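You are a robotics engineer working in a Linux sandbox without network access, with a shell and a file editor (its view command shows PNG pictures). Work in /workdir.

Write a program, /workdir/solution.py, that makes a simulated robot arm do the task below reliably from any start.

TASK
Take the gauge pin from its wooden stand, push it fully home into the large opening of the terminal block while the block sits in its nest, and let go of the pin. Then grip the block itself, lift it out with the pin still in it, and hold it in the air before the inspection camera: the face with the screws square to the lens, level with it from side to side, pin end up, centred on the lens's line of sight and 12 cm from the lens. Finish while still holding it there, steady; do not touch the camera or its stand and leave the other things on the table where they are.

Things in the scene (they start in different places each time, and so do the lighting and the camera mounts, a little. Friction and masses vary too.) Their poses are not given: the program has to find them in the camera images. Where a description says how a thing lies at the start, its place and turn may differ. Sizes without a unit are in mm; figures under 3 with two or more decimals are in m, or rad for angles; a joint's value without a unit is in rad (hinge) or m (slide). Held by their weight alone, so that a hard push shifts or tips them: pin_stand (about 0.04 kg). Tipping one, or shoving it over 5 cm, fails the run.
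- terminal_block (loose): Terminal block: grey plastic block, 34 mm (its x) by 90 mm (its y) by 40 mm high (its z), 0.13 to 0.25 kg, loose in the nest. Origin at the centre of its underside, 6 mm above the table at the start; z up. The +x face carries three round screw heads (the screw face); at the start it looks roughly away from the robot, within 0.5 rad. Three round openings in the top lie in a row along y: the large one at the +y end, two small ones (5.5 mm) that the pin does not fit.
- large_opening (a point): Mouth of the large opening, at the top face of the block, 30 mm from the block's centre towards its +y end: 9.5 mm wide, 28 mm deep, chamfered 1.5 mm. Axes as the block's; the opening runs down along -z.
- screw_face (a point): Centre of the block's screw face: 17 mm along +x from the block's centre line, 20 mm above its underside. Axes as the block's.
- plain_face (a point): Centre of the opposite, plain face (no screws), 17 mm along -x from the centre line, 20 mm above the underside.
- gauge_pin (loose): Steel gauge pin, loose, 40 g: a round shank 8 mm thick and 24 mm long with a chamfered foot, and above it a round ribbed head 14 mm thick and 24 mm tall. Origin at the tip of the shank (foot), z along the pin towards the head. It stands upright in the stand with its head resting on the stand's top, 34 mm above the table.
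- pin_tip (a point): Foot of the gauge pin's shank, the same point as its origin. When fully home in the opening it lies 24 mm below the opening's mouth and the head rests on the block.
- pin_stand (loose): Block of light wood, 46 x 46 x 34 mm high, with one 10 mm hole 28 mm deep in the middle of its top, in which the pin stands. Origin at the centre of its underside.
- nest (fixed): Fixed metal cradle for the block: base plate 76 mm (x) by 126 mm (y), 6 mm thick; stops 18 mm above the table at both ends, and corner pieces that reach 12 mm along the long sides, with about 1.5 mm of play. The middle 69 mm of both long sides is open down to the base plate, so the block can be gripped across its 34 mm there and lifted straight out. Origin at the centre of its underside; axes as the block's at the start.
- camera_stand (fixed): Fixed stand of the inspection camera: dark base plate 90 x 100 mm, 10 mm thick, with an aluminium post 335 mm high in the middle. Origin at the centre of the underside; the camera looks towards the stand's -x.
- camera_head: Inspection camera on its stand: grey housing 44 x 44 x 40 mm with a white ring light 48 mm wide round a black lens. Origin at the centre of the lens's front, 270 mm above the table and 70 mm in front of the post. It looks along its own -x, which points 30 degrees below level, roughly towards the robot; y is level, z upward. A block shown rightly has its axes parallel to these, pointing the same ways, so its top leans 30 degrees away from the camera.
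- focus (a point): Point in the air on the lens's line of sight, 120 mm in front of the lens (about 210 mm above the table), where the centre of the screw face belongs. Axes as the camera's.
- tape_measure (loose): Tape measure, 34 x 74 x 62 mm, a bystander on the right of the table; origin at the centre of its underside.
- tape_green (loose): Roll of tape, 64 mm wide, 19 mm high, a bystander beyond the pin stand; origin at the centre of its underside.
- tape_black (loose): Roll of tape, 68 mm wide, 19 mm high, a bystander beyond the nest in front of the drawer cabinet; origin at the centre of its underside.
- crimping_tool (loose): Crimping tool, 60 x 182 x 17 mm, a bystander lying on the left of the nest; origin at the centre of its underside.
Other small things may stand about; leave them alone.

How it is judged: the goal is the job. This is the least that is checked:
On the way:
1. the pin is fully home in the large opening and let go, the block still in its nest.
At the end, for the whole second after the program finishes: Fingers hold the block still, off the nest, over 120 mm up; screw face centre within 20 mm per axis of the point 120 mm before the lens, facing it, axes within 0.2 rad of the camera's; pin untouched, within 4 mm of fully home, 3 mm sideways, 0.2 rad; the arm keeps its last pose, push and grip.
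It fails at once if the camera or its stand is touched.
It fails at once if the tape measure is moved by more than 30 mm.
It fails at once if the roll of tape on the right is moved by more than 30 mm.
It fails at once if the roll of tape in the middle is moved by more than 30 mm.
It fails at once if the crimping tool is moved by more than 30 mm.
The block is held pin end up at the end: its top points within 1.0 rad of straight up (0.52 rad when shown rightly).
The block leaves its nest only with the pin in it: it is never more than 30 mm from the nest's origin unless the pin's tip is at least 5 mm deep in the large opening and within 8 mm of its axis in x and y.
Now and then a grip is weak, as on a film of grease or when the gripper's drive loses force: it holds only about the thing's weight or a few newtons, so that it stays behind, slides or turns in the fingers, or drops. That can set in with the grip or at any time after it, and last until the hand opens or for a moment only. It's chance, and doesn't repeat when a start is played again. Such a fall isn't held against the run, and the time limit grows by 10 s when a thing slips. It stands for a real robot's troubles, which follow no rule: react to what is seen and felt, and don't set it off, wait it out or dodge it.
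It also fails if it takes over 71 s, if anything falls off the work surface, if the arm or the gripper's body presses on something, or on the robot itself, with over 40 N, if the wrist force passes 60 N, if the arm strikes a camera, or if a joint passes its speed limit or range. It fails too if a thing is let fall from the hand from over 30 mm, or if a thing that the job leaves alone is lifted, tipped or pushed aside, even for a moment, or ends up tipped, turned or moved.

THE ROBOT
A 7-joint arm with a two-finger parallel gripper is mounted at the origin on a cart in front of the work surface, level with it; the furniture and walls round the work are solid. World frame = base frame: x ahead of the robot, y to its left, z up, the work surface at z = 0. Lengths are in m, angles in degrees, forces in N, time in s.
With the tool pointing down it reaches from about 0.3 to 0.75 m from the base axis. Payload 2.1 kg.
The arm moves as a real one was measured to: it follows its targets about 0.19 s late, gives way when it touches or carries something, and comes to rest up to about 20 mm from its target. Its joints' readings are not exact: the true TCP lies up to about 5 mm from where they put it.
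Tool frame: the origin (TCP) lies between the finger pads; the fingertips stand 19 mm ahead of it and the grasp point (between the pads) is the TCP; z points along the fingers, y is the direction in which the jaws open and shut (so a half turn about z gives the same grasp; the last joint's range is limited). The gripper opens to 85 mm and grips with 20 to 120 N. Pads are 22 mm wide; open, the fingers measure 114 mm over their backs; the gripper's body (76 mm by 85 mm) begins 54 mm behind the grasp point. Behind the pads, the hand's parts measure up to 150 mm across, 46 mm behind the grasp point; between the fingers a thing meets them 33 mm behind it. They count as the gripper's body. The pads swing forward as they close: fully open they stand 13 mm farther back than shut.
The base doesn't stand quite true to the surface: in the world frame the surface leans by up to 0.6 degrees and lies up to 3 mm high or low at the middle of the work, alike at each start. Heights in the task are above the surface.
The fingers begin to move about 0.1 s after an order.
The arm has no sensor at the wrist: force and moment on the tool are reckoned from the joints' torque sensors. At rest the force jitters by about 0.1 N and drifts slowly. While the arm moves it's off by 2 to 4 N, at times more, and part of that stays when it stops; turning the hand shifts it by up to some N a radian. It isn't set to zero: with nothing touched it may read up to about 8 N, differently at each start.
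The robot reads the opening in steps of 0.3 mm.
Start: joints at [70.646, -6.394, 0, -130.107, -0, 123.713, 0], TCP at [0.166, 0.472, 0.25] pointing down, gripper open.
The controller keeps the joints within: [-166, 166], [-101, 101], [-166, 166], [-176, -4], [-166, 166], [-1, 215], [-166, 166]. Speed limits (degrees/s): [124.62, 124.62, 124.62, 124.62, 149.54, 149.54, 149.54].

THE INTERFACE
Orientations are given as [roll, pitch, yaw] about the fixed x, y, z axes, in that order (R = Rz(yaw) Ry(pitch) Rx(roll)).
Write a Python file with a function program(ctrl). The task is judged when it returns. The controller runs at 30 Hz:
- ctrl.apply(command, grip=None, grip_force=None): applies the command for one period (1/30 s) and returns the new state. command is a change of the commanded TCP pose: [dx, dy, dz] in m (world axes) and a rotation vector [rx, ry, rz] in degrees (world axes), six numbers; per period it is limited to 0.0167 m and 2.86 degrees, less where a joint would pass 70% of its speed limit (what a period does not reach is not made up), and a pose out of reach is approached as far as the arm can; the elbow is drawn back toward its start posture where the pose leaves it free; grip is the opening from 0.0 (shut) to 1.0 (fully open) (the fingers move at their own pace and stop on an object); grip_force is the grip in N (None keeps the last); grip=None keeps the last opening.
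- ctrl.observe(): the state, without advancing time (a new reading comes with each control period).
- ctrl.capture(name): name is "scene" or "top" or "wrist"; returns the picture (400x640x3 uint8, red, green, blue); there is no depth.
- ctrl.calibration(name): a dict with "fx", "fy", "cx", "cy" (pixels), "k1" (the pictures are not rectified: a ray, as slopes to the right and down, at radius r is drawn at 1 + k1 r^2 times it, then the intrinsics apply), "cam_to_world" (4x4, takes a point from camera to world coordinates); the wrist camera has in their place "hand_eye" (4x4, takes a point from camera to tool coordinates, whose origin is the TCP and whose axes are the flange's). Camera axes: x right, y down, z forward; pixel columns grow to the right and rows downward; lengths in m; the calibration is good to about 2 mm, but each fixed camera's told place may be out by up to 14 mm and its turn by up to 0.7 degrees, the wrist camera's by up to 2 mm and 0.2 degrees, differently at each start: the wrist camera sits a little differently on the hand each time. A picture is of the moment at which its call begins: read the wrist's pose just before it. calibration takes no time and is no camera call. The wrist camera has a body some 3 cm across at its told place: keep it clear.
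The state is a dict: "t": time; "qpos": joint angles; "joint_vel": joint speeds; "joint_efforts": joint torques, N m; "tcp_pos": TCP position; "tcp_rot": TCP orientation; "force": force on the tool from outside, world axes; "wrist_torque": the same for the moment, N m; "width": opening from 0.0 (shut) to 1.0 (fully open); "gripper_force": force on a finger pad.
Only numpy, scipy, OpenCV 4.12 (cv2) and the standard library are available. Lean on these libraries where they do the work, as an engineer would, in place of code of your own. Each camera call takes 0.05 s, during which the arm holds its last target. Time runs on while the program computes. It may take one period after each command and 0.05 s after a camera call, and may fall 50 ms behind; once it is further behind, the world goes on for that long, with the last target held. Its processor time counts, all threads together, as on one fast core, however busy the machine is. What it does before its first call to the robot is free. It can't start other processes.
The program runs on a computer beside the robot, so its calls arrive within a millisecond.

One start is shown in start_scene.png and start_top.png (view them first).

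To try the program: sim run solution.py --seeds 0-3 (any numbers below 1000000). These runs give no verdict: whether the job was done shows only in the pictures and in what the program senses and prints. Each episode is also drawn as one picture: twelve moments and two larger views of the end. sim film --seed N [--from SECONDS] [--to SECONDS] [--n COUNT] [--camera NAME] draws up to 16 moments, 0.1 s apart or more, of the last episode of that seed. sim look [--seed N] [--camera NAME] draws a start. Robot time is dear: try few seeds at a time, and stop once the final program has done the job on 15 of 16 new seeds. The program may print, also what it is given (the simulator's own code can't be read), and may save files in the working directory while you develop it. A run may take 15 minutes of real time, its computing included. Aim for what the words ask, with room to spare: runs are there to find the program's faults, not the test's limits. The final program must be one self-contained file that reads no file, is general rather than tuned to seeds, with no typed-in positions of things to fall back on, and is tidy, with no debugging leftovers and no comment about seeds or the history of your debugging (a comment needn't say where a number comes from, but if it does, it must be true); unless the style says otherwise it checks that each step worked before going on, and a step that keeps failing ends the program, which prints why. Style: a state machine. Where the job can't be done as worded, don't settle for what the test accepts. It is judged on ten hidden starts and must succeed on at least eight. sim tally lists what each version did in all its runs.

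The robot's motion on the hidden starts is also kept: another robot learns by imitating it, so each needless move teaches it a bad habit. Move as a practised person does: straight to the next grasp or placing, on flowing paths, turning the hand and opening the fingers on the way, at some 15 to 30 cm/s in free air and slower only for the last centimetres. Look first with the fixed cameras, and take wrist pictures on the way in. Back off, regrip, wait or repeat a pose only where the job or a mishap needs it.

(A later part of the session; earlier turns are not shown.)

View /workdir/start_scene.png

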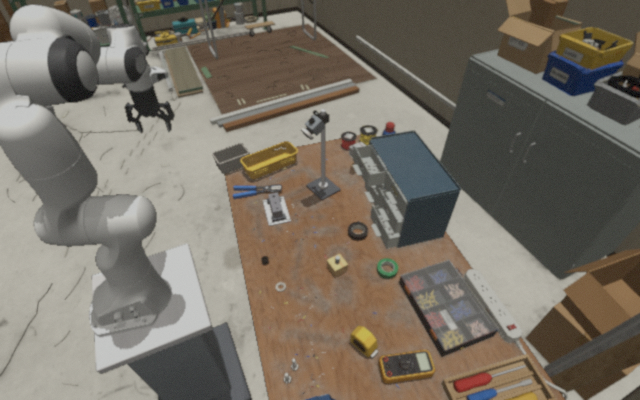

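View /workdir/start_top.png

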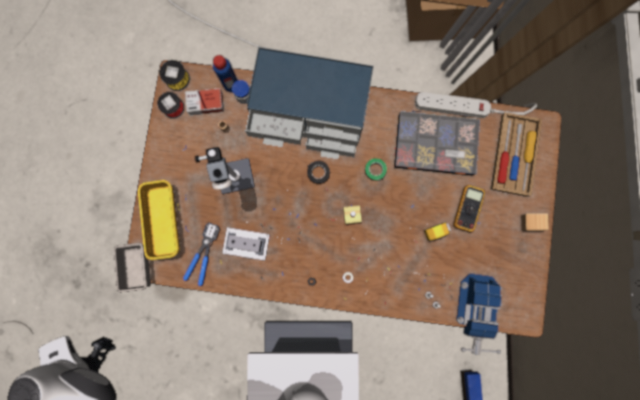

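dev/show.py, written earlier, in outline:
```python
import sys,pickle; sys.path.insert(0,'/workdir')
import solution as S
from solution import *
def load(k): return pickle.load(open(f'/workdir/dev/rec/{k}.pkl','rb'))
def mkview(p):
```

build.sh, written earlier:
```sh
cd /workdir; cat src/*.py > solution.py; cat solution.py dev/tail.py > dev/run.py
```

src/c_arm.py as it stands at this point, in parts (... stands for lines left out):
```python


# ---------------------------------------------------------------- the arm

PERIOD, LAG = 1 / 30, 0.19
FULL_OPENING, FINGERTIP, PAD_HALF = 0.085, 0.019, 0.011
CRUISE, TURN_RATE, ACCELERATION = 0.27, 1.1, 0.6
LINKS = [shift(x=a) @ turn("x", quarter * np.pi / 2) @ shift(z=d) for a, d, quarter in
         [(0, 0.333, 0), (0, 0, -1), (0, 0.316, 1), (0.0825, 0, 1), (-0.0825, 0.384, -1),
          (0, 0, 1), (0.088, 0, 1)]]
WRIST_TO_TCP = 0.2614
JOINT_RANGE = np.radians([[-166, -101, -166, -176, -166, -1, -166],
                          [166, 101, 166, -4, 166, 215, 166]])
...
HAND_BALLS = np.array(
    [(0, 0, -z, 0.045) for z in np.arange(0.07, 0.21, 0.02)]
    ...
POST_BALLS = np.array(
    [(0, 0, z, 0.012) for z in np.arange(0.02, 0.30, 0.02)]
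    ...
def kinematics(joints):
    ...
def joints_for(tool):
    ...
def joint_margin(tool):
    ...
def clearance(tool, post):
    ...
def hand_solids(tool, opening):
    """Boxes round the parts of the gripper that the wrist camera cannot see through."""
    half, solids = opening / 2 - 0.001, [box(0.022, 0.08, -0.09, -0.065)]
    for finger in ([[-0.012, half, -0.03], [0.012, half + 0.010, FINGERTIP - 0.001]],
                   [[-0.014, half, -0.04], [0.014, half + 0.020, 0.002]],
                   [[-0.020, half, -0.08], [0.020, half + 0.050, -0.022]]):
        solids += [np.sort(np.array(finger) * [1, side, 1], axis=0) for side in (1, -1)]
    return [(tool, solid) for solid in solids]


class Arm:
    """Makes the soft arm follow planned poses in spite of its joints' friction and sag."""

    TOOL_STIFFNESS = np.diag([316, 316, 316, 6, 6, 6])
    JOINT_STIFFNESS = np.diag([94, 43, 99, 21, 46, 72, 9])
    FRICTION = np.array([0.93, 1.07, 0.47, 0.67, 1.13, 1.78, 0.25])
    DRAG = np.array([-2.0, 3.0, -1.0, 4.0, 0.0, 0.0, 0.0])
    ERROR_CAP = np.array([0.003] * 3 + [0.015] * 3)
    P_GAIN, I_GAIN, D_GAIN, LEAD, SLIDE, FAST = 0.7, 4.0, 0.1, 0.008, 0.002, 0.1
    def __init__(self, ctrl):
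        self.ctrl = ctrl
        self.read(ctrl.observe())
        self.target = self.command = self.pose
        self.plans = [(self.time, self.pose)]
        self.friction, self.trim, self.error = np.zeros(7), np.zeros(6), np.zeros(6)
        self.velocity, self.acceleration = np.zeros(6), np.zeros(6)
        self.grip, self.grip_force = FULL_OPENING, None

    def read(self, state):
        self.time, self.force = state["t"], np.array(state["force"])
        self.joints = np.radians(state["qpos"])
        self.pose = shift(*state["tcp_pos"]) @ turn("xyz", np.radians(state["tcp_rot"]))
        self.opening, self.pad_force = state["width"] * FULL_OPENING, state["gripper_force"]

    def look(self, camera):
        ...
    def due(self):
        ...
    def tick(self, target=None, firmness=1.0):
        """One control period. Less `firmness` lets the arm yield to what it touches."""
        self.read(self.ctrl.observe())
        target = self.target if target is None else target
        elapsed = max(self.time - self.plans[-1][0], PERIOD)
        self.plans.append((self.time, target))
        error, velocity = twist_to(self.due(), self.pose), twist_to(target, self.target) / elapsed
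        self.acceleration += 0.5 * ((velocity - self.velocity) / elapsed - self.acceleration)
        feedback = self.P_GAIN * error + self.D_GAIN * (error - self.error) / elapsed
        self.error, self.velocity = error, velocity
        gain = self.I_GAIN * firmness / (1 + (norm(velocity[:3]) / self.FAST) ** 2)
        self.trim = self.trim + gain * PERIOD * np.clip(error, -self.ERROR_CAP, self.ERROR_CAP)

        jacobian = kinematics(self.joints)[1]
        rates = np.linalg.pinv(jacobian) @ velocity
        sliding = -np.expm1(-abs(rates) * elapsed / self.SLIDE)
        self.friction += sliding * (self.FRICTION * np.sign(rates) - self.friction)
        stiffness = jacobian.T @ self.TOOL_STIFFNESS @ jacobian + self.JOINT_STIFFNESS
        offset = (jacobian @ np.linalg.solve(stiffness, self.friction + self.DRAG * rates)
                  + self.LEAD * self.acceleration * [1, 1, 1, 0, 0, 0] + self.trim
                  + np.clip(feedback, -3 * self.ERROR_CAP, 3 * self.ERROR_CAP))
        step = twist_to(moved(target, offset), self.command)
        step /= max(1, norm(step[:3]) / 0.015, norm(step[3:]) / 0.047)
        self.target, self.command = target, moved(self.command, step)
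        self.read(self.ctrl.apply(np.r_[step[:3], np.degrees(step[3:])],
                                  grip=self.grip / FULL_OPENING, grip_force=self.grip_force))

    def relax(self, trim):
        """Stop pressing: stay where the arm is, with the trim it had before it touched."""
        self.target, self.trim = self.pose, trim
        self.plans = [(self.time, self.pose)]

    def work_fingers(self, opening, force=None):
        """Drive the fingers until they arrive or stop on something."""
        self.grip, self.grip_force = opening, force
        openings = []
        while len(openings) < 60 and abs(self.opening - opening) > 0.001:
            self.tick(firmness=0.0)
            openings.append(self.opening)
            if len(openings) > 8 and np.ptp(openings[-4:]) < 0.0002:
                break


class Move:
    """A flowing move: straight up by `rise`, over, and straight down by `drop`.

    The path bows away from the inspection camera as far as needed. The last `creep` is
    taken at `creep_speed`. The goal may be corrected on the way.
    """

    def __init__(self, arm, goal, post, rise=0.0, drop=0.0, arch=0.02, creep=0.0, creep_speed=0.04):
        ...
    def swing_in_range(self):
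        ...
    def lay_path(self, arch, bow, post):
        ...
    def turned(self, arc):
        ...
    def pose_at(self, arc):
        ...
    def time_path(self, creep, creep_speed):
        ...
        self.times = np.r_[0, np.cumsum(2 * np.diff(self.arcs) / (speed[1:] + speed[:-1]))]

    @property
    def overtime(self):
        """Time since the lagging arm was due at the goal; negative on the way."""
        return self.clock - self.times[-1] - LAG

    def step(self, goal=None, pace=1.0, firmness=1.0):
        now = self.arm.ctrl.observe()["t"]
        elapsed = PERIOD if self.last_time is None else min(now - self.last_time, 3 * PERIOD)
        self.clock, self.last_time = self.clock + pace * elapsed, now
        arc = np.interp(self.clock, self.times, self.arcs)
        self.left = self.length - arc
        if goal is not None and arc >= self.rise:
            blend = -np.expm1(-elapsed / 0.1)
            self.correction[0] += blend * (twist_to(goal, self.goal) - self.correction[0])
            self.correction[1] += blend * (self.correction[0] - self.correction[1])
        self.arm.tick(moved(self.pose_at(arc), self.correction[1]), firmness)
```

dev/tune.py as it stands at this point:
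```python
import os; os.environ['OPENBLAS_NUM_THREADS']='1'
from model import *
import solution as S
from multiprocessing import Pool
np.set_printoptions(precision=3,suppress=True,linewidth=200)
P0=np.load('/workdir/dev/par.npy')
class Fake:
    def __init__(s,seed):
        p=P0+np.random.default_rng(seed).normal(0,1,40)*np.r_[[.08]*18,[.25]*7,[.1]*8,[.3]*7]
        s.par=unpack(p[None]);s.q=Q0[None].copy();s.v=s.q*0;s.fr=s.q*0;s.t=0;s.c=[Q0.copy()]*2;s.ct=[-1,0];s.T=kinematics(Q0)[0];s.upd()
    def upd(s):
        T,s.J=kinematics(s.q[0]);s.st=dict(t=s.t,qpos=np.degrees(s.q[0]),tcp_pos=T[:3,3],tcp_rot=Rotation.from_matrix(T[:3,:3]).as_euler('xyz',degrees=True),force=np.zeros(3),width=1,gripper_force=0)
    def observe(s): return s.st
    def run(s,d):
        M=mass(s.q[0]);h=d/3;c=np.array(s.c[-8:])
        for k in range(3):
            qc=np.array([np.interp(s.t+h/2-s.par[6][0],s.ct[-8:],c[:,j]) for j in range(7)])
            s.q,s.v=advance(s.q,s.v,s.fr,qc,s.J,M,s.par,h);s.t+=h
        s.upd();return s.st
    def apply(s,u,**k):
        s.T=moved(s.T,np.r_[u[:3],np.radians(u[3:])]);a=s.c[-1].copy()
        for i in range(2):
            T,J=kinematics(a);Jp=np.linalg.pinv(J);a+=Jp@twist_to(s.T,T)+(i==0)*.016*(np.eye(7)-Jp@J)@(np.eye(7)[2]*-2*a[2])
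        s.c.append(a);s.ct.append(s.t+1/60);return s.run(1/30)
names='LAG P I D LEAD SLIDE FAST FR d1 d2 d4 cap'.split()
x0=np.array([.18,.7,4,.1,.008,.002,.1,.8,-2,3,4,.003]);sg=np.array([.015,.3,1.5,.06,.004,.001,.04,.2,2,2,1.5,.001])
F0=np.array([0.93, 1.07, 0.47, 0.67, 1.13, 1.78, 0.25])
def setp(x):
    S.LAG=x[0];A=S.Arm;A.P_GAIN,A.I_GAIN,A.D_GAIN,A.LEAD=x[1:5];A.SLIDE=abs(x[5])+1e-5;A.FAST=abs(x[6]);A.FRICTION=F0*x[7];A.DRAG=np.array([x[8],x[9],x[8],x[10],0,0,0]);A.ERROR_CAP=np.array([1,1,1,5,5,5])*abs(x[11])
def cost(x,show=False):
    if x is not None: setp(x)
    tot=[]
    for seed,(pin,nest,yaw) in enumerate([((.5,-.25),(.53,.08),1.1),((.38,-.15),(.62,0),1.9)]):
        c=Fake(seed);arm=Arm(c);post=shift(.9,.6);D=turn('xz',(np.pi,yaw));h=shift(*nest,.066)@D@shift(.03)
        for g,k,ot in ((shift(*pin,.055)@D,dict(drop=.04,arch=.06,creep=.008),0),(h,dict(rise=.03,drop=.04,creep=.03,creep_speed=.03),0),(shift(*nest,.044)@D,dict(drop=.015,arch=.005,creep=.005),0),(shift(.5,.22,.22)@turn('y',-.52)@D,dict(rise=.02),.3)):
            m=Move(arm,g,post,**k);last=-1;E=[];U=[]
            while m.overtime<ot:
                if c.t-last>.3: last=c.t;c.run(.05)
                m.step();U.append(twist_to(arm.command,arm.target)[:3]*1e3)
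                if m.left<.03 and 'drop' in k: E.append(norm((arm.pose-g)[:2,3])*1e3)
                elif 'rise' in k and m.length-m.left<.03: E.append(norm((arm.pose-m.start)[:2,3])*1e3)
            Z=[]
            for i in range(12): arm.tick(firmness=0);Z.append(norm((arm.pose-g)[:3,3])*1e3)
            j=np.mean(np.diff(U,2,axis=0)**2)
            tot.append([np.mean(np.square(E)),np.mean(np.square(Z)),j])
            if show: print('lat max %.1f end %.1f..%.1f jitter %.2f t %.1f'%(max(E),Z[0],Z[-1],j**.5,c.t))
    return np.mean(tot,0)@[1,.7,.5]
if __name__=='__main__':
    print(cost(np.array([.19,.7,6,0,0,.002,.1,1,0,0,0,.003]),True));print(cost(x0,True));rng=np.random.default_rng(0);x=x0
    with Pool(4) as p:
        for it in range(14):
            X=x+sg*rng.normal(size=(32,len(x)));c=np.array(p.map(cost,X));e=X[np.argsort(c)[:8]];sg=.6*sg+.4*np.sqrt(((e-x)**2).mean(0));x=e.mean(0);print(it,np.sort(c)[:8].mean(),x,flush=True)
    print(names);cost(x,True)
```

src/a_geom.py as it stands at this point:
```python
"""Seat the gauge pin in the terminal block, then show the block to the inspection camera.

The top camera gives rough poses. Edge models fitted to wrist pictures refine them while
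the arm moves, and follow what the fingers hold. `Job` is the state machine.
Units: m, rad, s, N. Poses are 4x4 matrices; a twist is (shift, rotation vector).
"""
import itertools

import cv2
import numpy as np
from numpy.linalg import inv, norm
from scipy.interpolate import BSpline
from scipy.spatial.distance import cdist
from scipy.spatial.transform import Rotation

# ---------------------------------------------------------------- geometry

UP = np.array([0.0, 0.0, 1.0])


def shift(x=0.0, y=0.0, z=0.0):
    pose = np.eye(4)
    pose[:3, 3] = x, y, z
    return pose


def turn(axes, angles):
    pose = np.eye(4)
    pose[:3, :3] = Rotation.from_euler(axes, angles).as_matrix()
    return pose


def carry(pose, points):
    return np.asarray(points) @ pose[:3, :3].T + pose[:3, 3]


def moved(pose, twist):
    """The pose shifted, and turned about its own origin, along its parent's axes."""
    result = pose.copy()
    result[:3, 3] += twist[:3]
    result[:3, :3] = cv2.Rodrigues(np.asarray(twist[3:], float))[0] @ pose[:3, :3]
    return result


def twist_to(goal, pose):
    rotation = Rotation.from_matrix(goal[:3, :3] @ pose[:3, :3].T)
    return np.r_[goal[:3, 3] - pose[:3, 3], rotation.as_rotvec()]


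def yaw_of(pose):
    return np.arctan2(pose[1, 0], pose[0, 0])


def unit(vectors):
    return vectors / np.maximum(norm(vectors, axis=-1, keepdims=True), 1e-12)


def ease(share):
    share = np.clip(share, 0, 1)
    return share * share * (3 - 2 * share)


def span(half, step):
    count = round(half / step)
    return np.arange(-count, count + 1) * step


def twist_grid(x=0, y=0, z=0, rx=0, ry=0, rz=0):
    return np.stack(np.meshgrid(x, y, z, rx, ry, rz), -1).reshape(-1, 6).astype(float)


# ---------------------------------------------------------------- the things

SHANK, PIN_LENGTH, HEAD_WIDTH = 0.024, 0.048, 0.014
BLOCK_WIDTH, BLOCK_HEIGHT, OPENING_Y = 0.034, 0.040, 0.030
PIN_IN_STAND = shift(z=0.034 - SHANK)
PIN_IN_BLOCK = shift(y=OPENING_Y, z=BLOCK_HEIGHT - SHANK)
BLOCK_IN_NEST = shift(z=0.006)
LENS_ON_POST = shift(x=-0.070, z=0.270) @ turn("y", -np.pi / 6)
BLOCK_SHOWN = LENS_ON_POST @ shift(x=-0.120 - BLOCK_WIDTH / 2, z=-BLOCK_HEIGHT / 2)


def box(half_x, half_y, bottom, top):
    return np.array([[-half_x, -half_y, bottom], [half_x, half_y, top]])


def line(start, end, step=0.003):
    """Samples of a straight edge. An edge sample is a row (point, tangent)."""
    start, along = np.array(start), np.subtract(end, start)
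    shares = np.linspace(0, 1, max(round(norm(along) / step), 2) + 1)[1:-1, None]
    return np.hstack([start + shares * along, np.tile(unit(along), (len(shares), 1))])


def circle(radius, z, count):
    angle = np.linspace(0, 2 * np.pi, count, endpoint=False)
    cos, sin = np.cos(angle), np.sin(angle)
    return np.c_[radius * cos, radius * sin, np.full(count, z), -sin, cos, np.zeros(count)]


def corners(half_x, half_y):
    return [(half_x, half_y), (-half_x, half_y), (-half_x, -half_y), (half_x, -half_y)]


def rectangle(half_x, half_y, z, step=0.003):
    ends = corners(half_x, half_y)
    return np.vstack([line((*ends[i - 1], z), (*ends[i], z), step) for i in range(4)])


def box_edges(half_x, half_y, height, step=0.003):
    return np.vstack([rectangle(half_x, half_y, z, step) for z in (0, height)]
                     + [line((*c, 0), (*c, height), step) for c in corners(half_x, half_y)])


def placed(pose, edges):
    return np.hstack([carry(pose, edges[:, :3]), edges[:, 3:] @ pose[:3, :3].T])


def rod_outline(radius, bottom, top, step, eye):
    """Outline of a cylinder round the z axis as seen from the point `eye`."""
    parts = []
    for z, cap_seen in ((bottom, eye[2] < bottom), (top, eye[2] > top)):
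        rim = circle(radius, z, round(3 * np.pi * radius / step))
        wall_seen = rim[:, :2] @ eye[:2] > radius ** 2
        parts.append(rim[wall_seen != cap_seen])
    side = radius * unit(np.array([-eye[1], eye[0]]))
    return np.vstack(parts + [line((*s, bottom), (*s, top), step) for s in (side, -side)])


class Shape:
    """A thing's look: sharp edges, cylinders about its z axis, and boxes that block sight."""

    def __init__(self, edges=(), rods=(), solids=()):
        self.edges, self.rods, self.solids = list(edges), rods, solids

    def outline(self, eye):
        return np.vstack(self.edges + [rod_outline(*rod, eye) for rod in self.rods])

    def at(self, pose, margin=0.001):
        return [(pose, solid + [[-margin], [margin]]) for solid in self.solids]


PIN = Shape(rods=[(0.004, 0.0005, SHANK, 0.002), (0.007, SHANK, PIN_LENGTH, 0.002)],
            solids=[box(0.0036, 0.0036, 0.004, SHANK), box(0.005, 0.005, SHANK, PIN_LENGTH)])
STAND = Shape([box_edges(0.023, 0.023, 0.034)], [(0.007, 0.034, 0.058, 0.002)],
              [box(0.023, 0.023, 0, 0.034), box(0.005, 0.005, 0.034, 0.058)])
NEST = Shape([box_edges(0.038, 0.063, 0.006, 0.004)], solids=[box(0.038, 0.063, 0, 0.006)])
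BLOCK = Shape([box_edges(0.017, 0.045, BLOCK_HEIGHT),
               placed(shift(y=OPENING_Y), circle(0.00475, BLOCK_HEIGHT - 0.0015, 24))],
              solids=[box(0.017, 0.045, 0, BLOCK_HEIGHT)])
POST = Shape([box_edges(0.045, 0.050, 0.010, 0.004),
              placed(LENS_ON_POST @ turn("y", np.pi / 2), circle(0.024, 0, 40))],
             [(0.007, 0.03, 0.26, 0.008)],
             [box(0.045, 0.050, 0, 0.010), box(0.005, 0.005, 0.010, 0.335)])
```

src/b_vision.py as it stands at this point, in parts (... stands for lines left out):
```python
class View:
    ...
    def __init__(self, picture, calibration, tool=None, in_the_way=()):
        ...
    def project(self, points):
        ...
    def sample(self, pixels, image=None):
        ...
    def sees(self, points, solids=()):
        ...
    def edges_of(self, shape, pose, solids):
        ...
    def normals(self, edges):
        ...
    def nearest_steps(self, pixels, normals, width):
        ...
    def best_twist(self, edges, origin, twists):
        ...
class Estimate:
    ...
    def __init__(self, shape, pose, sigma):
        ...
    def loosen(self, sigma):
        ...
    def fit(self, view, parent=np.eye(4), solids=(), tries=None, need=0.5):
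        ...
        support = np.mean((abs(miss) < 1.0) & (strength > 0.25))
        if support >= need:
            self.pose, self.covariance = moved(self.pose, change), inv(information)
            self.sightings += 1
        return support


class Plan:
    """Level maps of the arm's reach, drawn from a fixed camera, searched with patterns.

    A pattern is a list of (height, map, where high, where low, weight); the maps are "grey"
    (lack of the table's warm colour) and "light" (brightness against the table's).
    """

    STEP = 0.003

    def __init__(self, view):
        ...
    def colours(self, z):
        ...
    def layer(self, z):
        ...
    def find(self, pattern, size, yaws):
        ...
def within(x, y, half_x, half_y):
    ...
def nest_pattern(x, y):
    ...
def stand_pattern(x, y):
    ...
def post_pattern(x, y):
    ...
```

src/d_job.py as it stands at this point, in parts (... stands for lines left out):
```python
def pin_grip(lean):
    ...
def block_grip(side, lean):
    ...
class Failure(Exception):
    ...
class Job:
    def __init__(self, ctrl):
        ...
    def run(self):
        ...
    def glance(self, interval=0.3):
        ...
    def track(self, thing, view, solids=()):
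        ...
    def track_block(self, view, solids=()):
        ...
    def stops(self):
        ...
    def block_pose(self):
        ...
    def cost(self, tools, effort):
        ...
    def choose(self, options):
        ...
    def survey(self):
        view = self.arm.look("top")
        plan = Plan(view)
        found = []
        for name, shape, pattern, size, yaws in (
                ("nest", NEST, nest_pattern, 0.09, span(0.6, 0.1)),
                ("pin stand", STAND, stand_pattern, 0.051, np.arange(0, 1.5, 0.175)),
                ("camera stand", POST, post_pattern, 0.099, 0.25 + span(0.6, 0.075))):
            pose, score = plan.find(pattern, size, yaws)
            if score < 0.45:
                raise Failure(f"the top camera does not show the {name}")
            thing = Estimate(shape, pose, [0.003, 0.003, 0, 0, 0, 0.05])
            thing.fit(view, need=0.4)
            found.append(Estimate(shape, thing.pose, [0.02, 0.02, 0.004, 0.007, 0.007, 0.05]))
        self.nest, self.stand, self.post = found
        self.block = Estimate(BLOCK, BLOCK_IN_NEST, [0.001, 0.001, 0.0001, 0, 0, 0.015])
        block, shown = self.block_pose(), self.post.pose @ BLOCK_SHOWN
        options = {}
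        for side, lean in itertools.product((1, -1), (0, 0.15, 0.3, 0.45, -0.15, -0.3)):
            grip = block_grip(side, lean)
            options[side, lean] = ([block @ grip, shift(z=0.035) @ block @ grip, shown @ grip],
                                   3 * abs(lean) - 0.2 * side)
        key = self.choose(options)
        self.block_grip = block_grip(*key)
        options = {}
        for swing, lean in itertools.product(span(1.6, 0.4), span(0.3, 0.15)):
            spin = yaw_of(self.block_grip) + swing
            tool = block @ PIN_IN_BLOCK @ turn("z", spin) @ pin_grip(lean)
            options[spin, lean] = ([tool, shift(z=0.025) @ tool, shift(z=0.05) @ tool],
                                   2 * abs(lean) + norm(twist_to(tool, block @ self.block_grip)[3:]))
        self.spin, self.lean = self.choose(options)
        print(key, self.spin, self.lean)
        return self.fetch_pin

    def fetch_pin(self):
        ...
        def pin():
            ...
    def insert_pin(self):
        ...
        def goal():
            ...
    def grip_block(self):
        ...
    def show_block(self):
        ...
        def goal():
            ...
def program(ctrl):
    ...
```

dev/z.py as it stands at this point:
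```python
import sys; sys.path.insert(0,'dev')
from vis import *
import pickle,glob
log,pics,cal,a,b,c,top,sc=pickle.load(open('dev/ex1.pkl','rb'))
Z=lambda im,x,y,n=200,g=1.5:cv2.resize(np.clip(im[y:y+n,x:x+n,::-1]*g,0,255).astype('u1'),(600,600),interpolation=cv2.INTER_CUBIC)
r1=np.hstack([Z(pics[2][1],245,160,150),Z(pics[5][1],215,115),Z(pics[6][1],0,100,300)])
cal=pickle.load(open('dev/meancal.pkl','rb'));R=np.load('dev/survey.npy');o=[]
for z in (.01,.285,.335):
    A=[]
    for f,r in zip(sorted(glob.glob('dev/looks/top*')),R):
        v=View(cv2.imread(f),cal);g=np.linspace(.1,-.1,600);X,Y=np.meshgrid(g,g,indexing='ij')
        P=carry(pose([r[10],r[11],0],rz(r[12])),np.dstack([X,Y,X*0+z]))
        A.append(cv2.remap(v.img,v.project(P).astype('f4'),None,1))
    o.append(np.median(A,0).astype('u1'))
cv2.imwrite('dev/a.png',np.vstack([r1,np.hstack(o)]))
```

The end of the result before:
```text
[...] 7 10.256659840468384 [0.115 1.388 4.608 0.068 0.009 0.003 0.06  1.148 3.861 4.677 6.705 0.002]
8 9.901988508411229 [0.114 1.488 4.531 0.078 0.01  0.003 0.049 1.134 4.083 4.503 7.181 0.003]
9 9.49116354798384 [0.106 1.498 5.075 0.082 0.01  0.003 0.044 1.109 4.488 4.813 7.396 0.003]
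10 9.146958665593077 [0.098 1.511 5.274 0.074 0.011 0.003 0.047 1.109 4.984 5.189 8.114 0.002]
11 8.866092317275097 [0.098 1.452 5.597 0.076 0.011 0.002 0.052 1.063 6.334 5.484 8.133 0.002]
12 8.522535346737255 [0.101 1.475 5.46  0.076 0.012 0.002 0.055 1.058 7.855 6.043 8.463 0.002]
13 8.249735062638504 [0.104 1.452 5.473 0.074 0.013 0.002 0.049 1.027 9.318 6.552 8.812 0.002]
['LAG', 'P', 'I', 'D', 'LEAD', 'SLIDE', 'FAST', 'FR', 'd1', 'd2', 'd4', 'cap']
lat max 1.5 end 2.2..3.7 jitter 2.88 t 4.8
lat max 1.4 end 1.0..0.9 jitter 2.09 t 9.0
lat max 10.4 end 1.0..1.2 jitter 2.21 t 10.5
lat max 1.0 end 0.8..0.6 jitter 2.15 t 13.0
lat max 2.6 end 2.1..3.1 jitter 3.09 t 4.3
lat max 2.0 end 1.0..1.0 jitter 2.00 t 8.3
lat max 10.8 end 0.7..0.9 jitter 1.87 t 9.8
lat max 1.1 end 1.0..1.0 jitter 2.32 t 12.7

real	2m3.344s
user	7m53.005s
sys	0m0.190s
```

```bash
cd /workdir; python3 - <<'E'
s=open('src/c_arm.py').read()
s=s.replace("rates = np.linalg.pinv(jacobian) @ velocity","rates = self.joint_rates + np.linalg.pinv(jacobian) @ (velocity - jacobian @ self.joint_rates)")
s=s.replace('self.joints = np.radians(state["qpos"])','self.joints, self.joint_rates = np.radians([state["qpos"], state["joint_vel"]])')
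open('src/c_arm.py','w').write(s)
s=open('dev/tune.py').read()
s=s.replace("force=np.zeros(3)","joint_vel=np.degrees(s.v[0])+np.random.normal(0,.05,7),force=np.zeros(3)")
s=s.replace("if m.left<.03 and 'drop' in k:","if 'drop' in k and m.left<k['drop'] and (arm.pose-g)[2,3]<.75*k['drop']:")
s=s.replace("x0=np.array([.18,.7,4,.1,.008,.002,.1,.8,-2,3,4,.003])","x0=np.array([.16,1,4,.07,.006,.002,.07,.9,0,3,4,.003])").replace("range(14)","range(12)")
open('dev/tune.py','w').write(s)
E
sh dev/build.sh; python3 dev/tune.py
```

```text
lat max 3.2 end 1.1..1.5 jitter 2.51 t 4.9
lat max 0.9 end 1.3..1.6 jitter 1.69 t 9.2
lat max 4.1 end 4.8..1.8 jitter 0.71 t 10.8
lat max 1.2 end 1.9..1.8 jitter 1.46 t 13.4
lat max 2.3 end 1.1..0.9 jitter 2.46 t 4.4
lat max 1.5 end 1.2..1.6 jitter 1.56 t 8.4
lat max 1.4 end 3.9..3.4 jitter 0.43 t 10.0
lat max 2.5 end 1.7..1.7 jitter 1.83 t 13.0
7.550954425666199
lat max 1.9 end 1.0..2.5 jitter 2.57 t 4.9
lat max 1.2 end 1.1..1.1 jitter 1.80 t 9.2
lat max 1.6 end 1.7..1.5 jitter 1.34 t 10.7
lat max 1.1 end 0.3..0.3 jitter 1.89 t 13.3
lat max 1.1 end 1.2..1.7 jitter 2.66 t 4.4
lat max 1.2 end 0.7..1.0 jitter 1.71 t 8.4
lat max 0.4 end 1.2..1.2 jitter 1.17 t 9.9
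lat max 1.6 end 0.7..0.8 jitter 2.14 t 12.9
3.749837758402471
0 4.290983078872674 [ 0.169  0.976  4.806  0.054  0.005  0.002  0.06   1.005 -0.636  3.312  3.005  0.003]
1 3.598697884853217 [ 0.178  1.151  4.808  0.066  0.005  0.001  0.053  0.934 -0.375  3.058  3.552  0.003]
2 3.4837400498603035 [0.174 1.05  4.655 0.065 0.004 0.001 0.056 0.91  0.77  3.774 3.963 0.003]
3 3.155749296324127 [0.179 1.004 4.545 0.065 0.004 0.001 0.06  0.953 0.215 3.998 4.087 0.002]
4 3.1869832282868895 [0.175 1.046 5.31  0.06  0.004 0.001 0.06  1.014 0.314 4.398 4.4   0.002]
5 2.950211459464972 [0.18  1.121 5.206 0.065 0.004 0.001 0.064 1.034 0.288 5.524 5.018 0.002]
6 2.898089937190524 [0.181 1.074 5.202 0.061 0.003 0.002 0.057 0.934 1.535 6.366 4.496 0.002]
7 2.7597585613931193 [0.189 1.044 6.303 0.052 0.003 0.002 0.055 0.989 1.258 6.655 4.502 0.002]
8 2.609039239976136 [0.196 1.046 6.408 0.061 0.003 0.002 0.061 0.99  1.625 6.898 4.357 0.002]
9 2.4826103052812316 [0.199 1.068 6.33  0.059 0.001 0.002 0.062 0.979 1.555 7.65  4.598 0.002]
10 2.4698047142847166 [0.205 1.107 6.345 0.049 0.001 0.002 0.058 1.025 1.638 7.279 4.634 0.002]
11 2.487549881120187 [ 0.212  1.182  6.599  0.049 -0.     0.002  0.058  1.013  2.442  7.9    4.542  0.002]
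['LAG', 'P', 'I', 'D', 'LEAD', 'SLIDE', 'FAST', 'FR', 'd1', 'd2', 'd4', 'cap']
lat max 3.1 end 1.0..1.3 jitter 2.48 t 4.9
lat max 0.9 end 0.3..0.2 jitter 1.74 t 9.2
lat max 0.6 end 0.2..0.2 jitter 1.00 t 10.8
lat max 0.5 end 0.5..0.3 jitter 1.66 t 13.4
lat max 1.3 end 1.2..1.1 jitter 2.45 t 4.4
lat max 2.1 end 0.2..0.2 jitter 1.63 t 8.5
lat max 0.5 end 0.4..0.5 jitter 0.80 t 10.0
lat max 1.0 end 0.4..0.3 jitter 1.83 t 13.1
```

```bash
cd /workdir; python3 - <<'E'
def sub(s,a,b):
    assert a in s,a
    return s.replace(a,b)
s=open('src/c_arm.py').read()
s=sub(s,"PERIOD, LAG = 1 / 30, 0.19","PERIOD, LAG = 1 / 30, 0.2")
s=sub(s,"[-2.0, 3.0, -1.0, 4.0, 0.0, 0.0, 0.0]","[1.5, 7.0, 1.5, 4.5, 0.0, 0.0, 0.0]")
s=sub(s,"[0.003] * 3 + [0.015] * 3","[0.0022] * 3 + [0.011] * 3")
s=sub(s,"P_GAIN, I_GAIN, D_GAIN, LEAD, SLIDE, FAST = 0.7, 4.0, 0.1, 0.008, 0.002, 0.1","P_GAIN, I_GAIN, D_GAIN = 1.0, 5.5, 0.055")
s=sub(s,"        self.velocity, self.acceleration = np.zeros(6), np.zeros(6)\n","")
s=sub(s,"        self.acceleration += 0.5 * ((velocity - self.velocity) / elapsed - self.acceleration)\n","")
s=sub(s,"self.error, self.velocity = error, velocity","self.error = error")
s=sub(s,"self.FAST","0.06"); s=sub(s,"self.SLIDE","0.002")
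s=sub(s,"""                  + self.LEAD * self.acceleration * [1, 1, 1, 0, 0, 0] + self.trim
                  + np.clip""","                  + self.trim + np.clip")
a=s.index("    def work_fingers"); b=s.index("class Move")
s=s[:a]+'''    def squeeze(self, force):
        """Shut the fingers until they stop."""
        self.grip, self.grip_force = 0.0, force
        openings = []
        while len(openings) < 9 or (np.ptp(openings[-3:]) > 0.0004 and len(openings) < 60):
            self.tick(firmness=0.0)
            openings.append(self.opening)

    def open(self, opening, enough):
        """Order an opening and wait only until the fingers are `enough` apart."""
        self.grip, deadline = opening, self.time + 2.0
        while self.opening < enough:
            if self.time > deadline:
                raise Failure("the fingers do not open")
            self.tick(firmness=0.0)


'''+s[b:]
s=sub(s,"    def step(self, goal=None",'''    def arrived(self, tolerance):
        return self.overtime > 1.0 or (self.overtime > 0 and norm(self.arm.error[:3]) < tolerance)

    def step(self, goal=None''')
open('src/c_arm.py','w').write(s)

s=open('src/a_geom.py').read()
s=sub(s,'''import Rotation

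''','''import Rotation


class Failure(Exception):
    """The job cannot go on; the message says why."""


''')
s=sub(s,'''BLOCK = Shape([box_edges(0.017, 0.045, BLOCK_HEIGHT),
               placed(shift(y=OPENING_Y), circle(0.00475, BLOCK_HEIGHT - 0.0015, 24))],
              solids=[box(0.017, 0.045, 0, BLOCK_HEIGHT)])''','''NEST_STOPS = Shape(solids=[box(0.025, 0.010, 0, 0.018) + [0, y, 0] for y in (-0.045, 0.045)])
BLOCK = Shape([box_edges(0.017, 0.045, BLOCK_HEIGHT)], solids=[box(0.017, 0.045, 0, BLOCK_HEIGHT)])''')
s=sub(s,"circle(0.024, 0, 40)","circle(0.024, 0.004, 40)"); s=sub(s,"(0.007, 0.03, 0.26, 0.008)","(0.008, 0.03, 0.26, 0.008)")
open('src/a_geom.py','w').write(s)

s=open('src/b_vision.py').read()
s=sub(s,'''

class Plan:''','''

class Landmark(Estimate):
    """A thing at rest on the table. The less certain the farther the hand has moved."""

    def __init__(self, shape, pose):
        super().__init__(shape, pose, [0.02, 0.02, 0.004, 0.007, 0.007, 0.05])
        self.first_guess, self.seen_from = pose, None

    def track(self, view, solids=()):
        """Update from a wrist picture; True if the thing was found in it."""
        if not self.sightings and not view.sees(carry(self.pose, circle(0.05, 0, 6)[:, :3])).all():
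            return False
        covariance, count = self.covariance, self.sightings
        if count:
            travel = norm(view.eye - self.seen_from)
            self.loosen((0.02 + travel) * np.array([0.025, 0.025, 0.01, 0.02, 0.02, 0.05]))
        reach = min(3 * np.sqrt(self.covariance[[0, 1], [0, 1]].max()), 0.04)
        shifts = span(reach, 0.002)
        self.fit(view, solids=solids, tries=twist_grid(shifts, shifts), need=0.5 if count else 0.58)
        if self.sightings == count:
            self.covariance = covariance
            return False
        self.seen_from = view.eye
        return True


class Held(Estimate):
    """A thing between the pads, in tool axes. It can slide, or turn about the jaws' axis."""

    PIVOT = np.array([0, 0, 0.009])

    def __init__(self, shape, pose):
        super().__init__(shape, pose, [0.0007, 0.002, 0.0005, 0.003, 0.007, 0.02])
        self.as_gripped = pose

    def track(self, view, solids=()):
        """Update from a wrist picture, with a wide search if the thing seems to have slipped."""
        slipped = Estimate(self.shape, self.pose, [0.0015, 0.0005, 0.01, 0.003, 0, 0.003])
        self.loosen([0.0001, 0.0001, 0.0002, 0, 0.002, 0.001])
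        sideways = None if self.sightings else twist_grid(y=span(0.004, 0.0005))
        support = self.fit(view, view.tool, solids, sideways, need=0.6) or 0
        if support > 0.85:
            return True
        lever = slipped.pose[:3, 3] - self.PIVOT
        tries = twist_grid(z=np.arange(-0.006, 0.019, 0.001), ry=span(0.6, 0.025))
        tries[:, :3] += Rotation.from_rotvec(tries[:, 3:]).apply(lever) - lever
        swivel = 0.15 * np.r_[np.cross([0, 1, 0], lever), 0, 1, 0]
        slipped.covariance += np.outer(swivel, swivel)
        slipped.fit(view, view.tool, solids, tries, need=max(0.7, support + 0.15))
        if slipped.sightings:
            self.pose, self.covariance = slipped.pose, slipped.covariance
        return support >= 0.6 or slipped.sightings > 0

    def slip(self):
        """How far the thing has slid and turned since it was gripped."""
        motion = self.pose @ inv(self.as_gripped)
        slide = (carry(motion, self.PIVOT) - self.PIVOT)[[0, 2]]
        return norm(slide), abs(twist_to(self.pose, self.as_gripped)[4])


class Plan:''')
open('src/b_vision.py','w').write(s)
E
cat > src/d_job.py <<'E'


# ---------------------------------------------------------------- grips

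def pin_grip(lean):
    """The tool in the pin's axes, leaning about the jaws' axis, fingertips clear of the seat."""
    below = 0.010 * np.cos(lean) + PAD_HALF * abs(np.sin(lean))
    return (shift(z=SHANK + 0.004 + below) @ turn("xy", (np.pi, lean))
            @ shift(z=0.010 - FINGERTIP))


def block_grip(side, lean):
    """The tool in the block's axes, jaws across its width; a positive lean is away from the pin."""
    return (shift(y=0.003 + 0.03 * min(lean, 0), z=BLOCK_HEIGHT - 0.011) @ turn("x", lean)
            @ turn("xz", (np.pi, side * np.pi / 2)) @ shift(z=0.010 - FINGERTIP))


def easiest(options, post):
    """Of {key: (tool poses, effort)}, the easiest that is clear of the camera and joint limits."""
    costs = {}
    for key, (tools, effort) in options.items():
        gap = min(clearance(tool, post) for tool in tools)
        costs[key] = effort + 150 * max(0.03 - gap, 0) + 400 * max(0.015 - gap, 0)
    best, least = None, np.inf
    for key in sorted(costs, key=costs.get):
        if costs[key] >= least:
            break
        tools = options[key][0]
        cost = costs[key] + 30 * max(0.25 - min(joint_margin(tools[0]), joint_margin(tools[-1])), 0)
        if cost < least:
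            best, least = key, cost
    return best


def column_over(tool):
    return [shift(z=height) @ tool for height in (0, 0.025, 0.05)]


# ---------------------------------------------------------------- the job

class Job:
    """The state machine. Each state is a method that returns the next state."""

    MAX_VISITS = 5
    PIN_OPENING, BLOCK_OPENING = 0.040, 0.056
    OVERTRAVEL = 0.008
    RETRY_OFFSETS = (0.0, 0.0025, -0.0025, 0.005, -0.005)

    def __init__(self, ctrl):
        self.arm = Arm(ctrl)
        self.nest = self.stand = self.post = self.block = None
        self.block_grip = self.pin_spin = self.pin_lean = None
        self.held = self.move = None
        self.misses, self.last_glance = 0, -np.inf

    def run(self):
        state, visits = self.survey, {}
        while state:
            name = state.__name__
            visits[name] = visits.get(name, 0) + 1
            if visits[name] > self.MAX_VISITS:
                raise Failure(f"step {name} keeps failing")
            self.note(name)
            state = state()

    def note(self, text):
        print(f"{self.arm.time:5.1f} s  {text}")

    # ---- looking while moving

    def glance(self):
        """A wrist picture if one is due, else None."""
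        if self.arm.time - self.last_glance < 0.3:
            return None
        self.last_glance = self.arm.time
        return self.arm.look("wrist")

    def track(self, thing, view, solids=()):
        """Track a landmark; those not yet seen take over its correction of the top camera."""
        if not thing.track(view, solids):
            return False
        for other in (self.nest, self.stand, self.post):
            if not other.sightings:
                other.pose = shift(*(thing.pose - thing.first_guess)[:2, 3]) @ other.first_guess
        return True

    def track_block(self, view, solids=()):
        if not self.track(self.nest, view, [*solids, *BLOCK.at(self.block_pose(), 0.003)]):
            return False
        self.block.loosen([0.0002, 0.0002, 0, 0, 0, 0.002])
        support = self.block.fit(view, self.nest.pose, [*solids, *NEST_STOPS.at(self.nest.pose)])
        return (support or 0) >= 0.5

    def block_pose(self):
        return self.nest.pose @ self.block.pose

    def pin_home(self):
        return self.block_pose() @ PIN_IN_BLOCK

    def pin_tip(self):
        """The held pin's tip, measured from where it lies when home."""
        return (inv(self.pin_home()) @ self.arm.pose @ self.held.pose)[:3, 3]

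    def insertion(self, height):
        """The tool pose that puts the held pin in line with the opening, `height` above home."""
        aside = self.RETRY_OFFSETS[self.misses]
        return self.pin_home() @ turn("z", self.pin_spin) @ shift(aside, 0, height) @ inv(self.held.pose)

    @staticmethod
    def shows_pin(view, block):
        pin = Estimate(PIN, PIN_IN_BLOCK, [0.0007, 0.0007, 0.0002, 0, 0, 0])
        return (pin.fit(view, block, BLOCK.at(block, 0)) or 0) >= 0.45

    # ---- the states

    def survey(self):
        """Find the things with the top camera."""
        view = self.arm.look("top")
        plan, found = Plan(view), []
        for name, shape, pattern, size, yaws in (
                ("nest", NEST, nest_pattern, 0.09, span(0.6, 0.1)),
                ("pin stand", STAND, stand_pattern, 0.051, np.arange(0, 1.5, 0.175)),
                ("camera stand", POST, post_pattern, 0.099, 0.25 + span(0.6, 0.075))):
            pose, score = plan.find(pattern, size, yaws)
            if score < 0.45:
                raise Failure(f"the top camera does not show the {name}")
            rough = Estimate(shape, pose, [0.003, 0.003, 0, 0, 0, 0.05])
            rough.fit(view, need=0.4)
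            found.append(Landmark(shape, rough.pose))
        self.nest, self.stand, self.post = found
        self.block = Estimate(BLOCK, BLOCK_IN_NEST, [0.0007, 0.0007, 0, 0, 0, 0.01])
        return self.choose_grips

    def choose_grips(self):
        """Upright grips with the least turning, unless the inspection camera is in the way."""
        block, shown = self.block_pose(), self.post.pose @ BLOCK_SHOWN
        options = {}
        for side, lean in itertools.product((1, -1), np.arange(-2, 4) * 0.15):
            grip = block_grip(side, lean)
            options[side, lean] = [*column_over(block @ grip), shown @ grip], 3 * abs(lean) - 0.2 * side
        self.block_grip = block_grip(*easiest(options, self.post.pose))
        options = {}
        for spin, lean in itertools.product(yaw_of(self.block_grip) + span(1.6, 0.4), span(0.45, 0.15)):
            tool = self.pin_home() @ turn("z", spin) @ pin_grip(lean)
            between = norm(twist_to(tool, block @ self.block_grip)[3:])
            options[spin, lean] = column_over(tool), 2 * abs(lean) + between
        self.pin_spin, self.pin_lean = easiest(options, self.post.pose)
        return self.fetch_pin

    def fetch_pin(self):
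        """Go to the pin in its stand, looking on the way, and grip its head."""
        arm = self.arm
        bearing = np.arctan2(self.stand.pose[1, 3], self.stand.pose[0, 3])
        yaw = np.clip(yaw_of(self.block_pose()) + self.pin_spin, bearing - 2.4, bearing + 2.4)
        grip = pin_grip(self.pin_lean)

        def pin():
            return self.stand.pose @ PIN_IN_STAND @ turn("z", yaw - yaw_of(self.stand.pose))

        far = norm((pin() @ grip - arm.pose)[:2, 3]) > 0.02
        move = Move(arm, pin() @ grip, self.post.pose, drop=0.04 * far, arch=0.05, creep=0.006)
        seen, deadline = False, arm.time + move.times[-1] + 1.5
        while not move.arrived(0.002):
            view = self.glance()
            if view:
                seen |= self.track(self.stand, view)
                if move.left > 0.1:
                    self.track_block(view)
            if move.left < 0.2:
                arm.grip = self.PIN_OPENING
            if not seen and arm.time > deadline:
                raise Failure("the wrist camera does not find the pin in its stand")
            move.step(pin() @ grip, pace=float(seen or move.left > 0.06))
        self.held = Held(PIN, inv(arm.pose) @ pin())
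        arm.squeeze(60)
        if abs(arm.opening - HEAD_WIDTH) > 0.005:
            self.note("the fingers missed the pin's head")
            return self.find_pin
        self.held, self.misses = Held(PIN, inv(arm.pose) @ pin()), 0
        self.move = Move(arm, self.insertion(-self.OVERTRAVEL), self.post.pose, rise=0.038, drop=0.044,
                         arch=0.008, creep=0.036, creep_speed=0.035)
        return self.carry_pin

    def carry_pin(self):
        """Bring the pin's tip into line just above the opening."""
        arm, move, seen, deadline = self.arm, self.move, False, np.inf
        while True:
            if arm.opening < HEAD_WIDTH - 0.005:
                self.note("the pin slipped from the fingers")
                return self.find_pin
            view = self.glance()
            if view:
                self.held.track(view, STAND.at(self.stand.pose, 0)[:1])
                seen |= self.track_block(view, PIN.at(view.tool @ self.held.pose, 0.003))
            at_mouth = move.left < self.OVERTRAVEL + SHANK + 0.004
            if at_mouth:
                deadline = min(deadline, arm.time + 1.5)
                off_line = norm(twist_to(self.insertion(0) @ self.held.pose, arm.pose @ self.held.pose)[:2])
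                if seen and (off_line < 0.0012 or arm.time > deadline):
                    return self.push_pin_home
                if arm.time > deadline:
                    raise Failure("the wrist camera does not find the block in its nest")
            move.step(self.insertion(-self.OVERTRAVEL), pace=float(not at_mouth))

    def push_pin_home(self):
        """Go on down until something resists: it must be the head on the block."""
        arm, move = self.arm, self.move
        free_force, free_trim = arm.force, arm.trim
        while move.overtime < 0.7:
            height, push = self.pin_tip()[2], (arm.force - free_force)[2]
            if push > (7 if height < 0.004 else 14):
                break
            if push < 2:
                free_trim = arm.trim
            move.step(self.insertion(-self.OVERTRAVEL))
        arm.relax(free_trim)
        print('home', (self.pin_tip() * 1e3).round(1), (arm.force - free_force).round(1))
        if arm.opening < HEAD_WIDTH - 0.005:
            self.note("the pin slipped from the fingers")
            return self.find_pin
        if self.pin_tip()[2] < 0.004:
            return self.release_pin
        self.note("the pin stopped short of home")
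        return self.back_off

    def back_off(self):
        """Lift the pin clear of the opening for another try, a little to one side."""
        self.misses += 1
        if self.misses == len(self.RETRY_OFFSETS):
            raise Failure("the pin does not go into the opening")
        lift = shift(z=SHANK + 0.010 - min(self.pin_tip()[2], SHANK))
        self.go(lift @ self.arm.target)
        self.move = Move(self.arm, self.insertion(-self.OVERTRAVEL), self.post.pose, creep=0.05,
                         creep_speed=0.025)
        return self.carry_pin

    def go(self, goal, **path):
        move = Move(self.arm, goal, self.post.pose, **path)
        while move.overtime < 0:
            move.step()

    def release_pin(self):
        self.arm.open(self.BLOCK_OPENING, enough=0.028)
        return self.fetch_block

    def fetch_block(self):
        """Slip the open fingers from the pin to the block's middle and grip it."""
        arm, pin_seen = self.arm, False
        offset = twist_to(self.block_pose() @ self.block_grip, arm.target)
        move = Move(arm, self.block_pose() @ self.block_grip, self.post.pose, arch=0.003, creep=0.003,
                    drop=0.017 * (norm(offset[:2]) > 0.008))
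        while not move.arrived(0.002):
            view = self.glance()
            if view:
                self.track_block(view, PIN.at(self.pin_home(), 0.003))
                pin_seen |= self.shows_pin(view, self.block_pose())
            move.step(self.block_pose() @ self.block_grip)
        if not pin_seen:
            self.note("the pin is not seen in the block")
        arm.squeeze(90)
        if abs(arm.opening - BLOCK_WIDTH) > 0.006:
            self.note("the fingers missed the block")
            return self.find_block
        self.held = Held(BLOCK, inv(arm.pose) @ self.block_pose())
        return self.show_block

    def show_block(self):
        """Lift the block out and bring it before the lens, watching both on the way."""
        arm = self.arm

        def goal():
            return self.post.pose @ BLOCK_SHOWN @ inv(self.held.pose)

        move = Move(arm, goal(), self.post.pose, rise=0.02)
        while not (move.arrived(0.002) and move.overtime > 0.3):
            if arm.opening < BLOCK_WIDTH - 0.006:
                self.note("the block slipped from the fingers")
                return self.find_block
            view = self.glance()
            if view:
                block = view.tool @ self.held.pose
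                self.held.track(view, [*PIN.at(block @ PIN_IN_BLOCK, 0.003), *NEST_STOPS.at(self.nest.pose)])
                self.track(self.post, view, BLOCK.at(block, 0.002))
                self.shows_pin(view, view.tool @ self.held.pose)
            move.step(goal())
        print('slip', self.held.slip(), 'off', twist_to(goal(), arm.pose).round(4), self.post.sightings)
        arm.look("top"), arm.look("scene")

    def find_pin(self):
        for i in range(45):
            self.glance()
            self.arm.tick()
        self.arm.look("top"), self.arm.look("scene")

    find_block = find_pin


def program(ctrl):
    try:
        Job(ctrl).run()
    except Failure as failure:
        print("Stopped:", failure)
E
cat >> dev/tail.py <<'E'
_cg=Job.choose_grips
def choose_grips(s):
    r=_cg(s); _REC['job']=0
    print('grip yaw %.2f lean %.2f | pin spin %.2f lean %.2f'%(yaw_of(s.block_grip),np.arcsin(s.block_grip[1,2]),s.pin_spin,s.pin_lean)); return r
Job.choose_grips=choose_grips
_run=Job.run
def _r(s):
    try: _run(s)
    finally:
        _REC['post']=s.post.pose
Job.run=_r
E
sh dev/build.sh; cat > dev/survey2.py <<'E'
import os; os.environ['OPENBLAS_NUM_THREADS']='1'
from show import *
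import glob,time
np.set_printoptions(precision=3)
cal=pickle.load(open('dev/meancal.pkl','rb'));out=[]
def find(self, pattern, size, yaws):
        u, v = np.meshgrid(span(size, self.STEP), span(size, self.STEP), indexing="ij")
        scores = np.zeros((len(yaws), *self.x.shape), np.float32)
        for score, yaw in zip(scores, yaws):
            cos, sin = np.cos(yaw), np.sin(yaw)
            for z, name, high, low, weight in pattern(u * cos + v * sin, v * cos - u * sin):
                kernel = weight * (high / high.sum() - low / low.sum())
                score += cv2.filter2D(self.layer(z)[name], -1, kernel.astype(np.float32))
        k, i, j = np.unravel_index(scores.argmax(), scores.shape)
        M=scores.max(0); M[max(0,i-10):i+10,max(0,j-10):j+10]=-9; a,b=np.unravel_index(M.argmax(),M.shape); sc.extend([scores.max(),M.max()]); 
        if scores.max()-M.max()<.15: print(f,pattern.__name__,scores.max(),M.max(),self.x[a,b],self.y[a,b])
        return shift(self.x[i, j], self.y[i, j]) @ turn("z", yaws[k]), scores[k, i, j]
Plan.find=find
class A:
    time=0
    def look(s,n): return View(cv2.imread(f)[...,::-1],cal)
for f in sorted(glob.glob('dev/looks/top*')):
    sc=[];j=Job.__new__(Job);j.arm=A();j.survey();t=time.time();j.choose_grips();t=time.time()-t;out.append(sc)
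    post=j.post.pose;a=j.arm;a.target=shift(.166,.472,.25)@turn('xz',(np.pi,1.233));g=[]
    b=np.arctan2(j.stand.pose[1,3],j.stand.pose[0,3]);yaw=np.clip(yaw_of(j.block_pose())+j.pin_spin,b-2.4,b+2.4);jm=[]
    for goal,k in ((j.stand.pose@PIN_IN_STAND@turn('z',yaw-yaw_of(j.stand.pose))@pin_grip(j.pin_lean),dict(drop=.04,arch=.05)),(j.pin_home()@turn('z',j.pin_spin)@pin_grip(j.pin_lean),dict(rise=.038,drop=.038,arch=.008)),(j.block_pose()@j.block_grip,dict(drop=.017,arch=.003)),(post@BLOCK_SHOWN@j.block_grip,dict(rise=.02))):
        m=Move(a,goal,post,**k);g.append(min(clearance(m.pose_at(s),post) for s in np.linspace(0,m.length,60)));a.target=goal;jm.append(joint_margin(goal))
    if min(g)<.03 or j.pin_lean or abs(j.pin_spin-np.pi/2)>.01: print(f[-7:-4],'yaw %.2f lean %.2f | spin %.2f lean %.2f'%(yaw_of(j.block_grip),np.arcsin(j.block_grip[1,2]),j.pin_spin,j.pin_lean),np.array(g),np.array(jm),'%.2f'%t)
print(np.min(out,0),np.max(out,0))
E
python3 dev/survey2.py
```

```text
101 yaw -1.57 lean -0.15 | spin -1.57 lean 0.00 [0.067 0.05  0.051 0.051] [1.153 0.597 0.615 0.271] 0.02
102 yaw 1.57 lean -0.00 | spin 1.17 lean 0.00 [0.164 0.036 0.042 0.04 ] [0.805 0.988 0.972 0.402] 0.02
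104 yaw -1.57 lean -0.00 | spin -1.17 lean 0.00 [0.139 0.042 0.042 0.057] [1.106 0.776 0.731 0.291] 0.02
105 yaw -1.57 lean 0.15 | spin -0.37 lean -0.30 [0.165 0.037 0.038 0.037] [0.846 0.656 0.829 0.345] 0.02
dev/looks/top_106.png post_pattern 0.671466 0.5313393 0.5440000000000003 0.063
107 yaw 1.57 lean -0.00 | spin 1.17 lean 0.00 [0.205 0.041 0.048 0.045] [0.549 1.131 1.138 0.422] 0.02
110 yaw 1.57 lean -0.00 | spin 1.17 lean 0.00 [0.209 0.047 0.048 0.027] [0.952 1.171 1.144 0.569] 0.02
dev/looks/top_111.png stand_pattern 0.77845454 0.6327068 0.8770000000000006 0.381
dev/looks/top_114.png stand_pattern 0.78435653 0.7134126 0.6010000000000003 0.48
114 yaw -1.57 lean 0.30 | spin -1.17 lean -0.15 [0.129 0.033 0.032 0.032] [0.472 0.629 0.758 0.269] 0.02
115 yaw -1.57 lean -0.00 | spin -1.17 lean 0.00 [0.156 0.038 0.038 0.06 ] [1.014 0.887 0.868 0.415] 0.02
120 yaw 1.57 lean -0.00 | spin 1.17 lean 0.00 [0.153 0.033 0.04  0.038] [0.899 0.973 0.984 0.313] 0.02
122 yaw 1.57 lean -0.00 | spin 1.57 lean -0.15 [0.197 0.029 0.033 0.022] [1.085 1.109 1.131 0.605] 0.02
dev/looks/top_124.png stand_pattern 0.7355006 0.6002229 0.8470000000000005 0.3
124 yaw 1.57 lean -0.00 | spin 1.57 lean -0.15 [0.191 0.028 0.032 0.026] [0.398 0.865 0.86  0.524] 0.02
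128 yaw 1.57 lean -0.00 | spin 1.57 lean 0.00 [0.18  0.027 0.036 0.05 ] [0.691 0.719 0.706 0.381] 0.02
dev/looks/top_134.png stand_pattern 0.765108 0.64030814 0.8770000000000006 0.375
134 yaw 1.57 lean -0.00 | spin 1.97 lean 0.00 [0.2   0.034 0.047 0.044] [0.412 0.766 0.779 0.34 ] 0.03
136 yaw 1.57 lean -0.00 | spin 1.17 lean 0.00 [0.112 0.036 0.042 0.052] [0.828 0.672 0.643 0.386] 0.02
138 yaw -1.57 lean 0.30 | spin -1.17 lean -0.30 [0.243 0.037 0.041 0.046] [0.358 0.916 1.115 0.527] 0.03
139 yaw -1.57 lean -0.00 | spin -0.77 lean 0.00 [0.206 0.035 0.035 0.04 ] [1.158 1.007 0.749 0.428] 0.02
149 yaw 1.57 lean 0.15 | spin 1.57 lean -0.30 [0.17  0.042 0.045 0.043] [0.387 0.74  0.724 0.334] 0.03
151 yaw 1.57 lean -0.00 | spin 1.17 lean 0.00 [0.194 0.047 0.054 0.05 ] [1.018 1.156 1.17  0.423] 0.03
152 yaw -1.57 lean -0.00 | spin -1.57 lean 0.00 [0.183 0.035 0.048 0.059] [0.512 0.796 0.788 0.263] 0.03
154 yaw 1.57 lean -0.00 | spin 1.17 lean 0.00 [0.163 0.032 0.041 0.052] [1.144 0.862 0.818 0.463] 0.03
157 yaw -1.57 lean -0.00 | spin -1.17 lean 0.00 [0.193 0.046 0.046 0.059] [0.906 0.982 0.892 0.499] 0.03
dev/looks/top_163.png post_pattern 0.60055506 0.48005134 0.6040000000000003 -0.099
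166 yaw 1.57 lean -0.00 | spin 1.57 lean -0.15 [0.179 0.042 0.048 0.047] [0.725 0.677 0.687 0.303] 0.03
172 yaw 1.57 lean -0.00 | spin 1.57 lean 0.00 [0.18  0.028 0.037 0.043] [0.779 0.748 0.701 0.425] 0.03
173 yaw -1.57 lean 0.15 | spin -1.57 lean 0.15 [0.13  0.039 0.039 0.053] [0.628 0.651 0.636 0.261] 0.03
174 yaw 1.57 lean 0.30 | spin 2.37 lean 0.00 [0.067 0.037 0.037 0.044] [0.497 0.569 0.583 0.258] 0.03
dev/looks/top_177.png stand_pattern 0.63480854 0.5687603 0.8770000000000006 0.327
182 yaw 1.57 lean -0.00 | spin 1.57 lean 0.00 [0.133 0.028 0.037 0.057] [0.657 0.712 0.681 0.254] 0.03
184 yaw -1.57 lean -0.00 | spin -1.57 lean 0.00 [0.158 0.044 0.044 0.054] [0.324 0.61  0.611 0.265] 0.03
185 yaw -1.57 lean -0.00 | spin -1.57 lean 0.00 [0.129 0.054 0.054 0.07 ] [1.198 0.802 0.766 0.405] 0.03
186 yaw -1.57 lean -0.00 | spin -1.17 lean 0.00 [0.18  0.03  0.03  0.049] [0.741 1.073 1.081 0.422] 0.03
188 yaw -1.57 lean 0.30 | spin -1.57 lean 0.15 [0.064 0.036 0.036 0.067] [0.824 0.602 0.669 0.3  ] 0.03
189 yaw -1.57 lean -0.00 | spin -0.77 lean 0.00 [0.161 0.041 0.041 0.036] [1.178 1.046 1.066 0.331] 0.03
191 yaw -1.57 lean -0.15 | spin -1.57 lean 0.00 [0.108 0.044 0.05  0.05 ] [0.844 0.633 0.651 0.273] 0.03
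192 yaw 1.57 lean -0.00 | spin 1.57 lean 0.00 [0.194 0.028 0.036 0.056] [0.613 0.778 0.727 0.319] 0.03
194 yaw 1.57 lean 0.45 | spin 1.97 lean 0.15 [0.055 0.03  0.032 0.039] [0.866 0.581 0.589 0.199] 0.03
195 yaw 1.57 lean 0.15 | spin 1.57 lean -0.30 [0.141 0.037 0.041 0.036] [0.749 0.662 0.652 0.265] 0.03
196 yaw 1.57 lean 0.15 | spin 1.17 lean -0.15 [0.13  0.035 0.039 0.048] [0.665 0.828 0.688 0.257] 0.03
dev/looks/top_197.png post_pattern 0.5829923 0.4418339 0.4780000000000002 0.159
198 yaw -1.57 lean 0.15 | spin -1.57 lean 0.30 [0.078 0.035 0.041 0.041] [1.006 0.853 0.839 0.296] 0.03
[0.681 0.426 0.635 0.43  0.583 0.384] [0.848 0.519 0.97  0.713 0.847 0.535]
```

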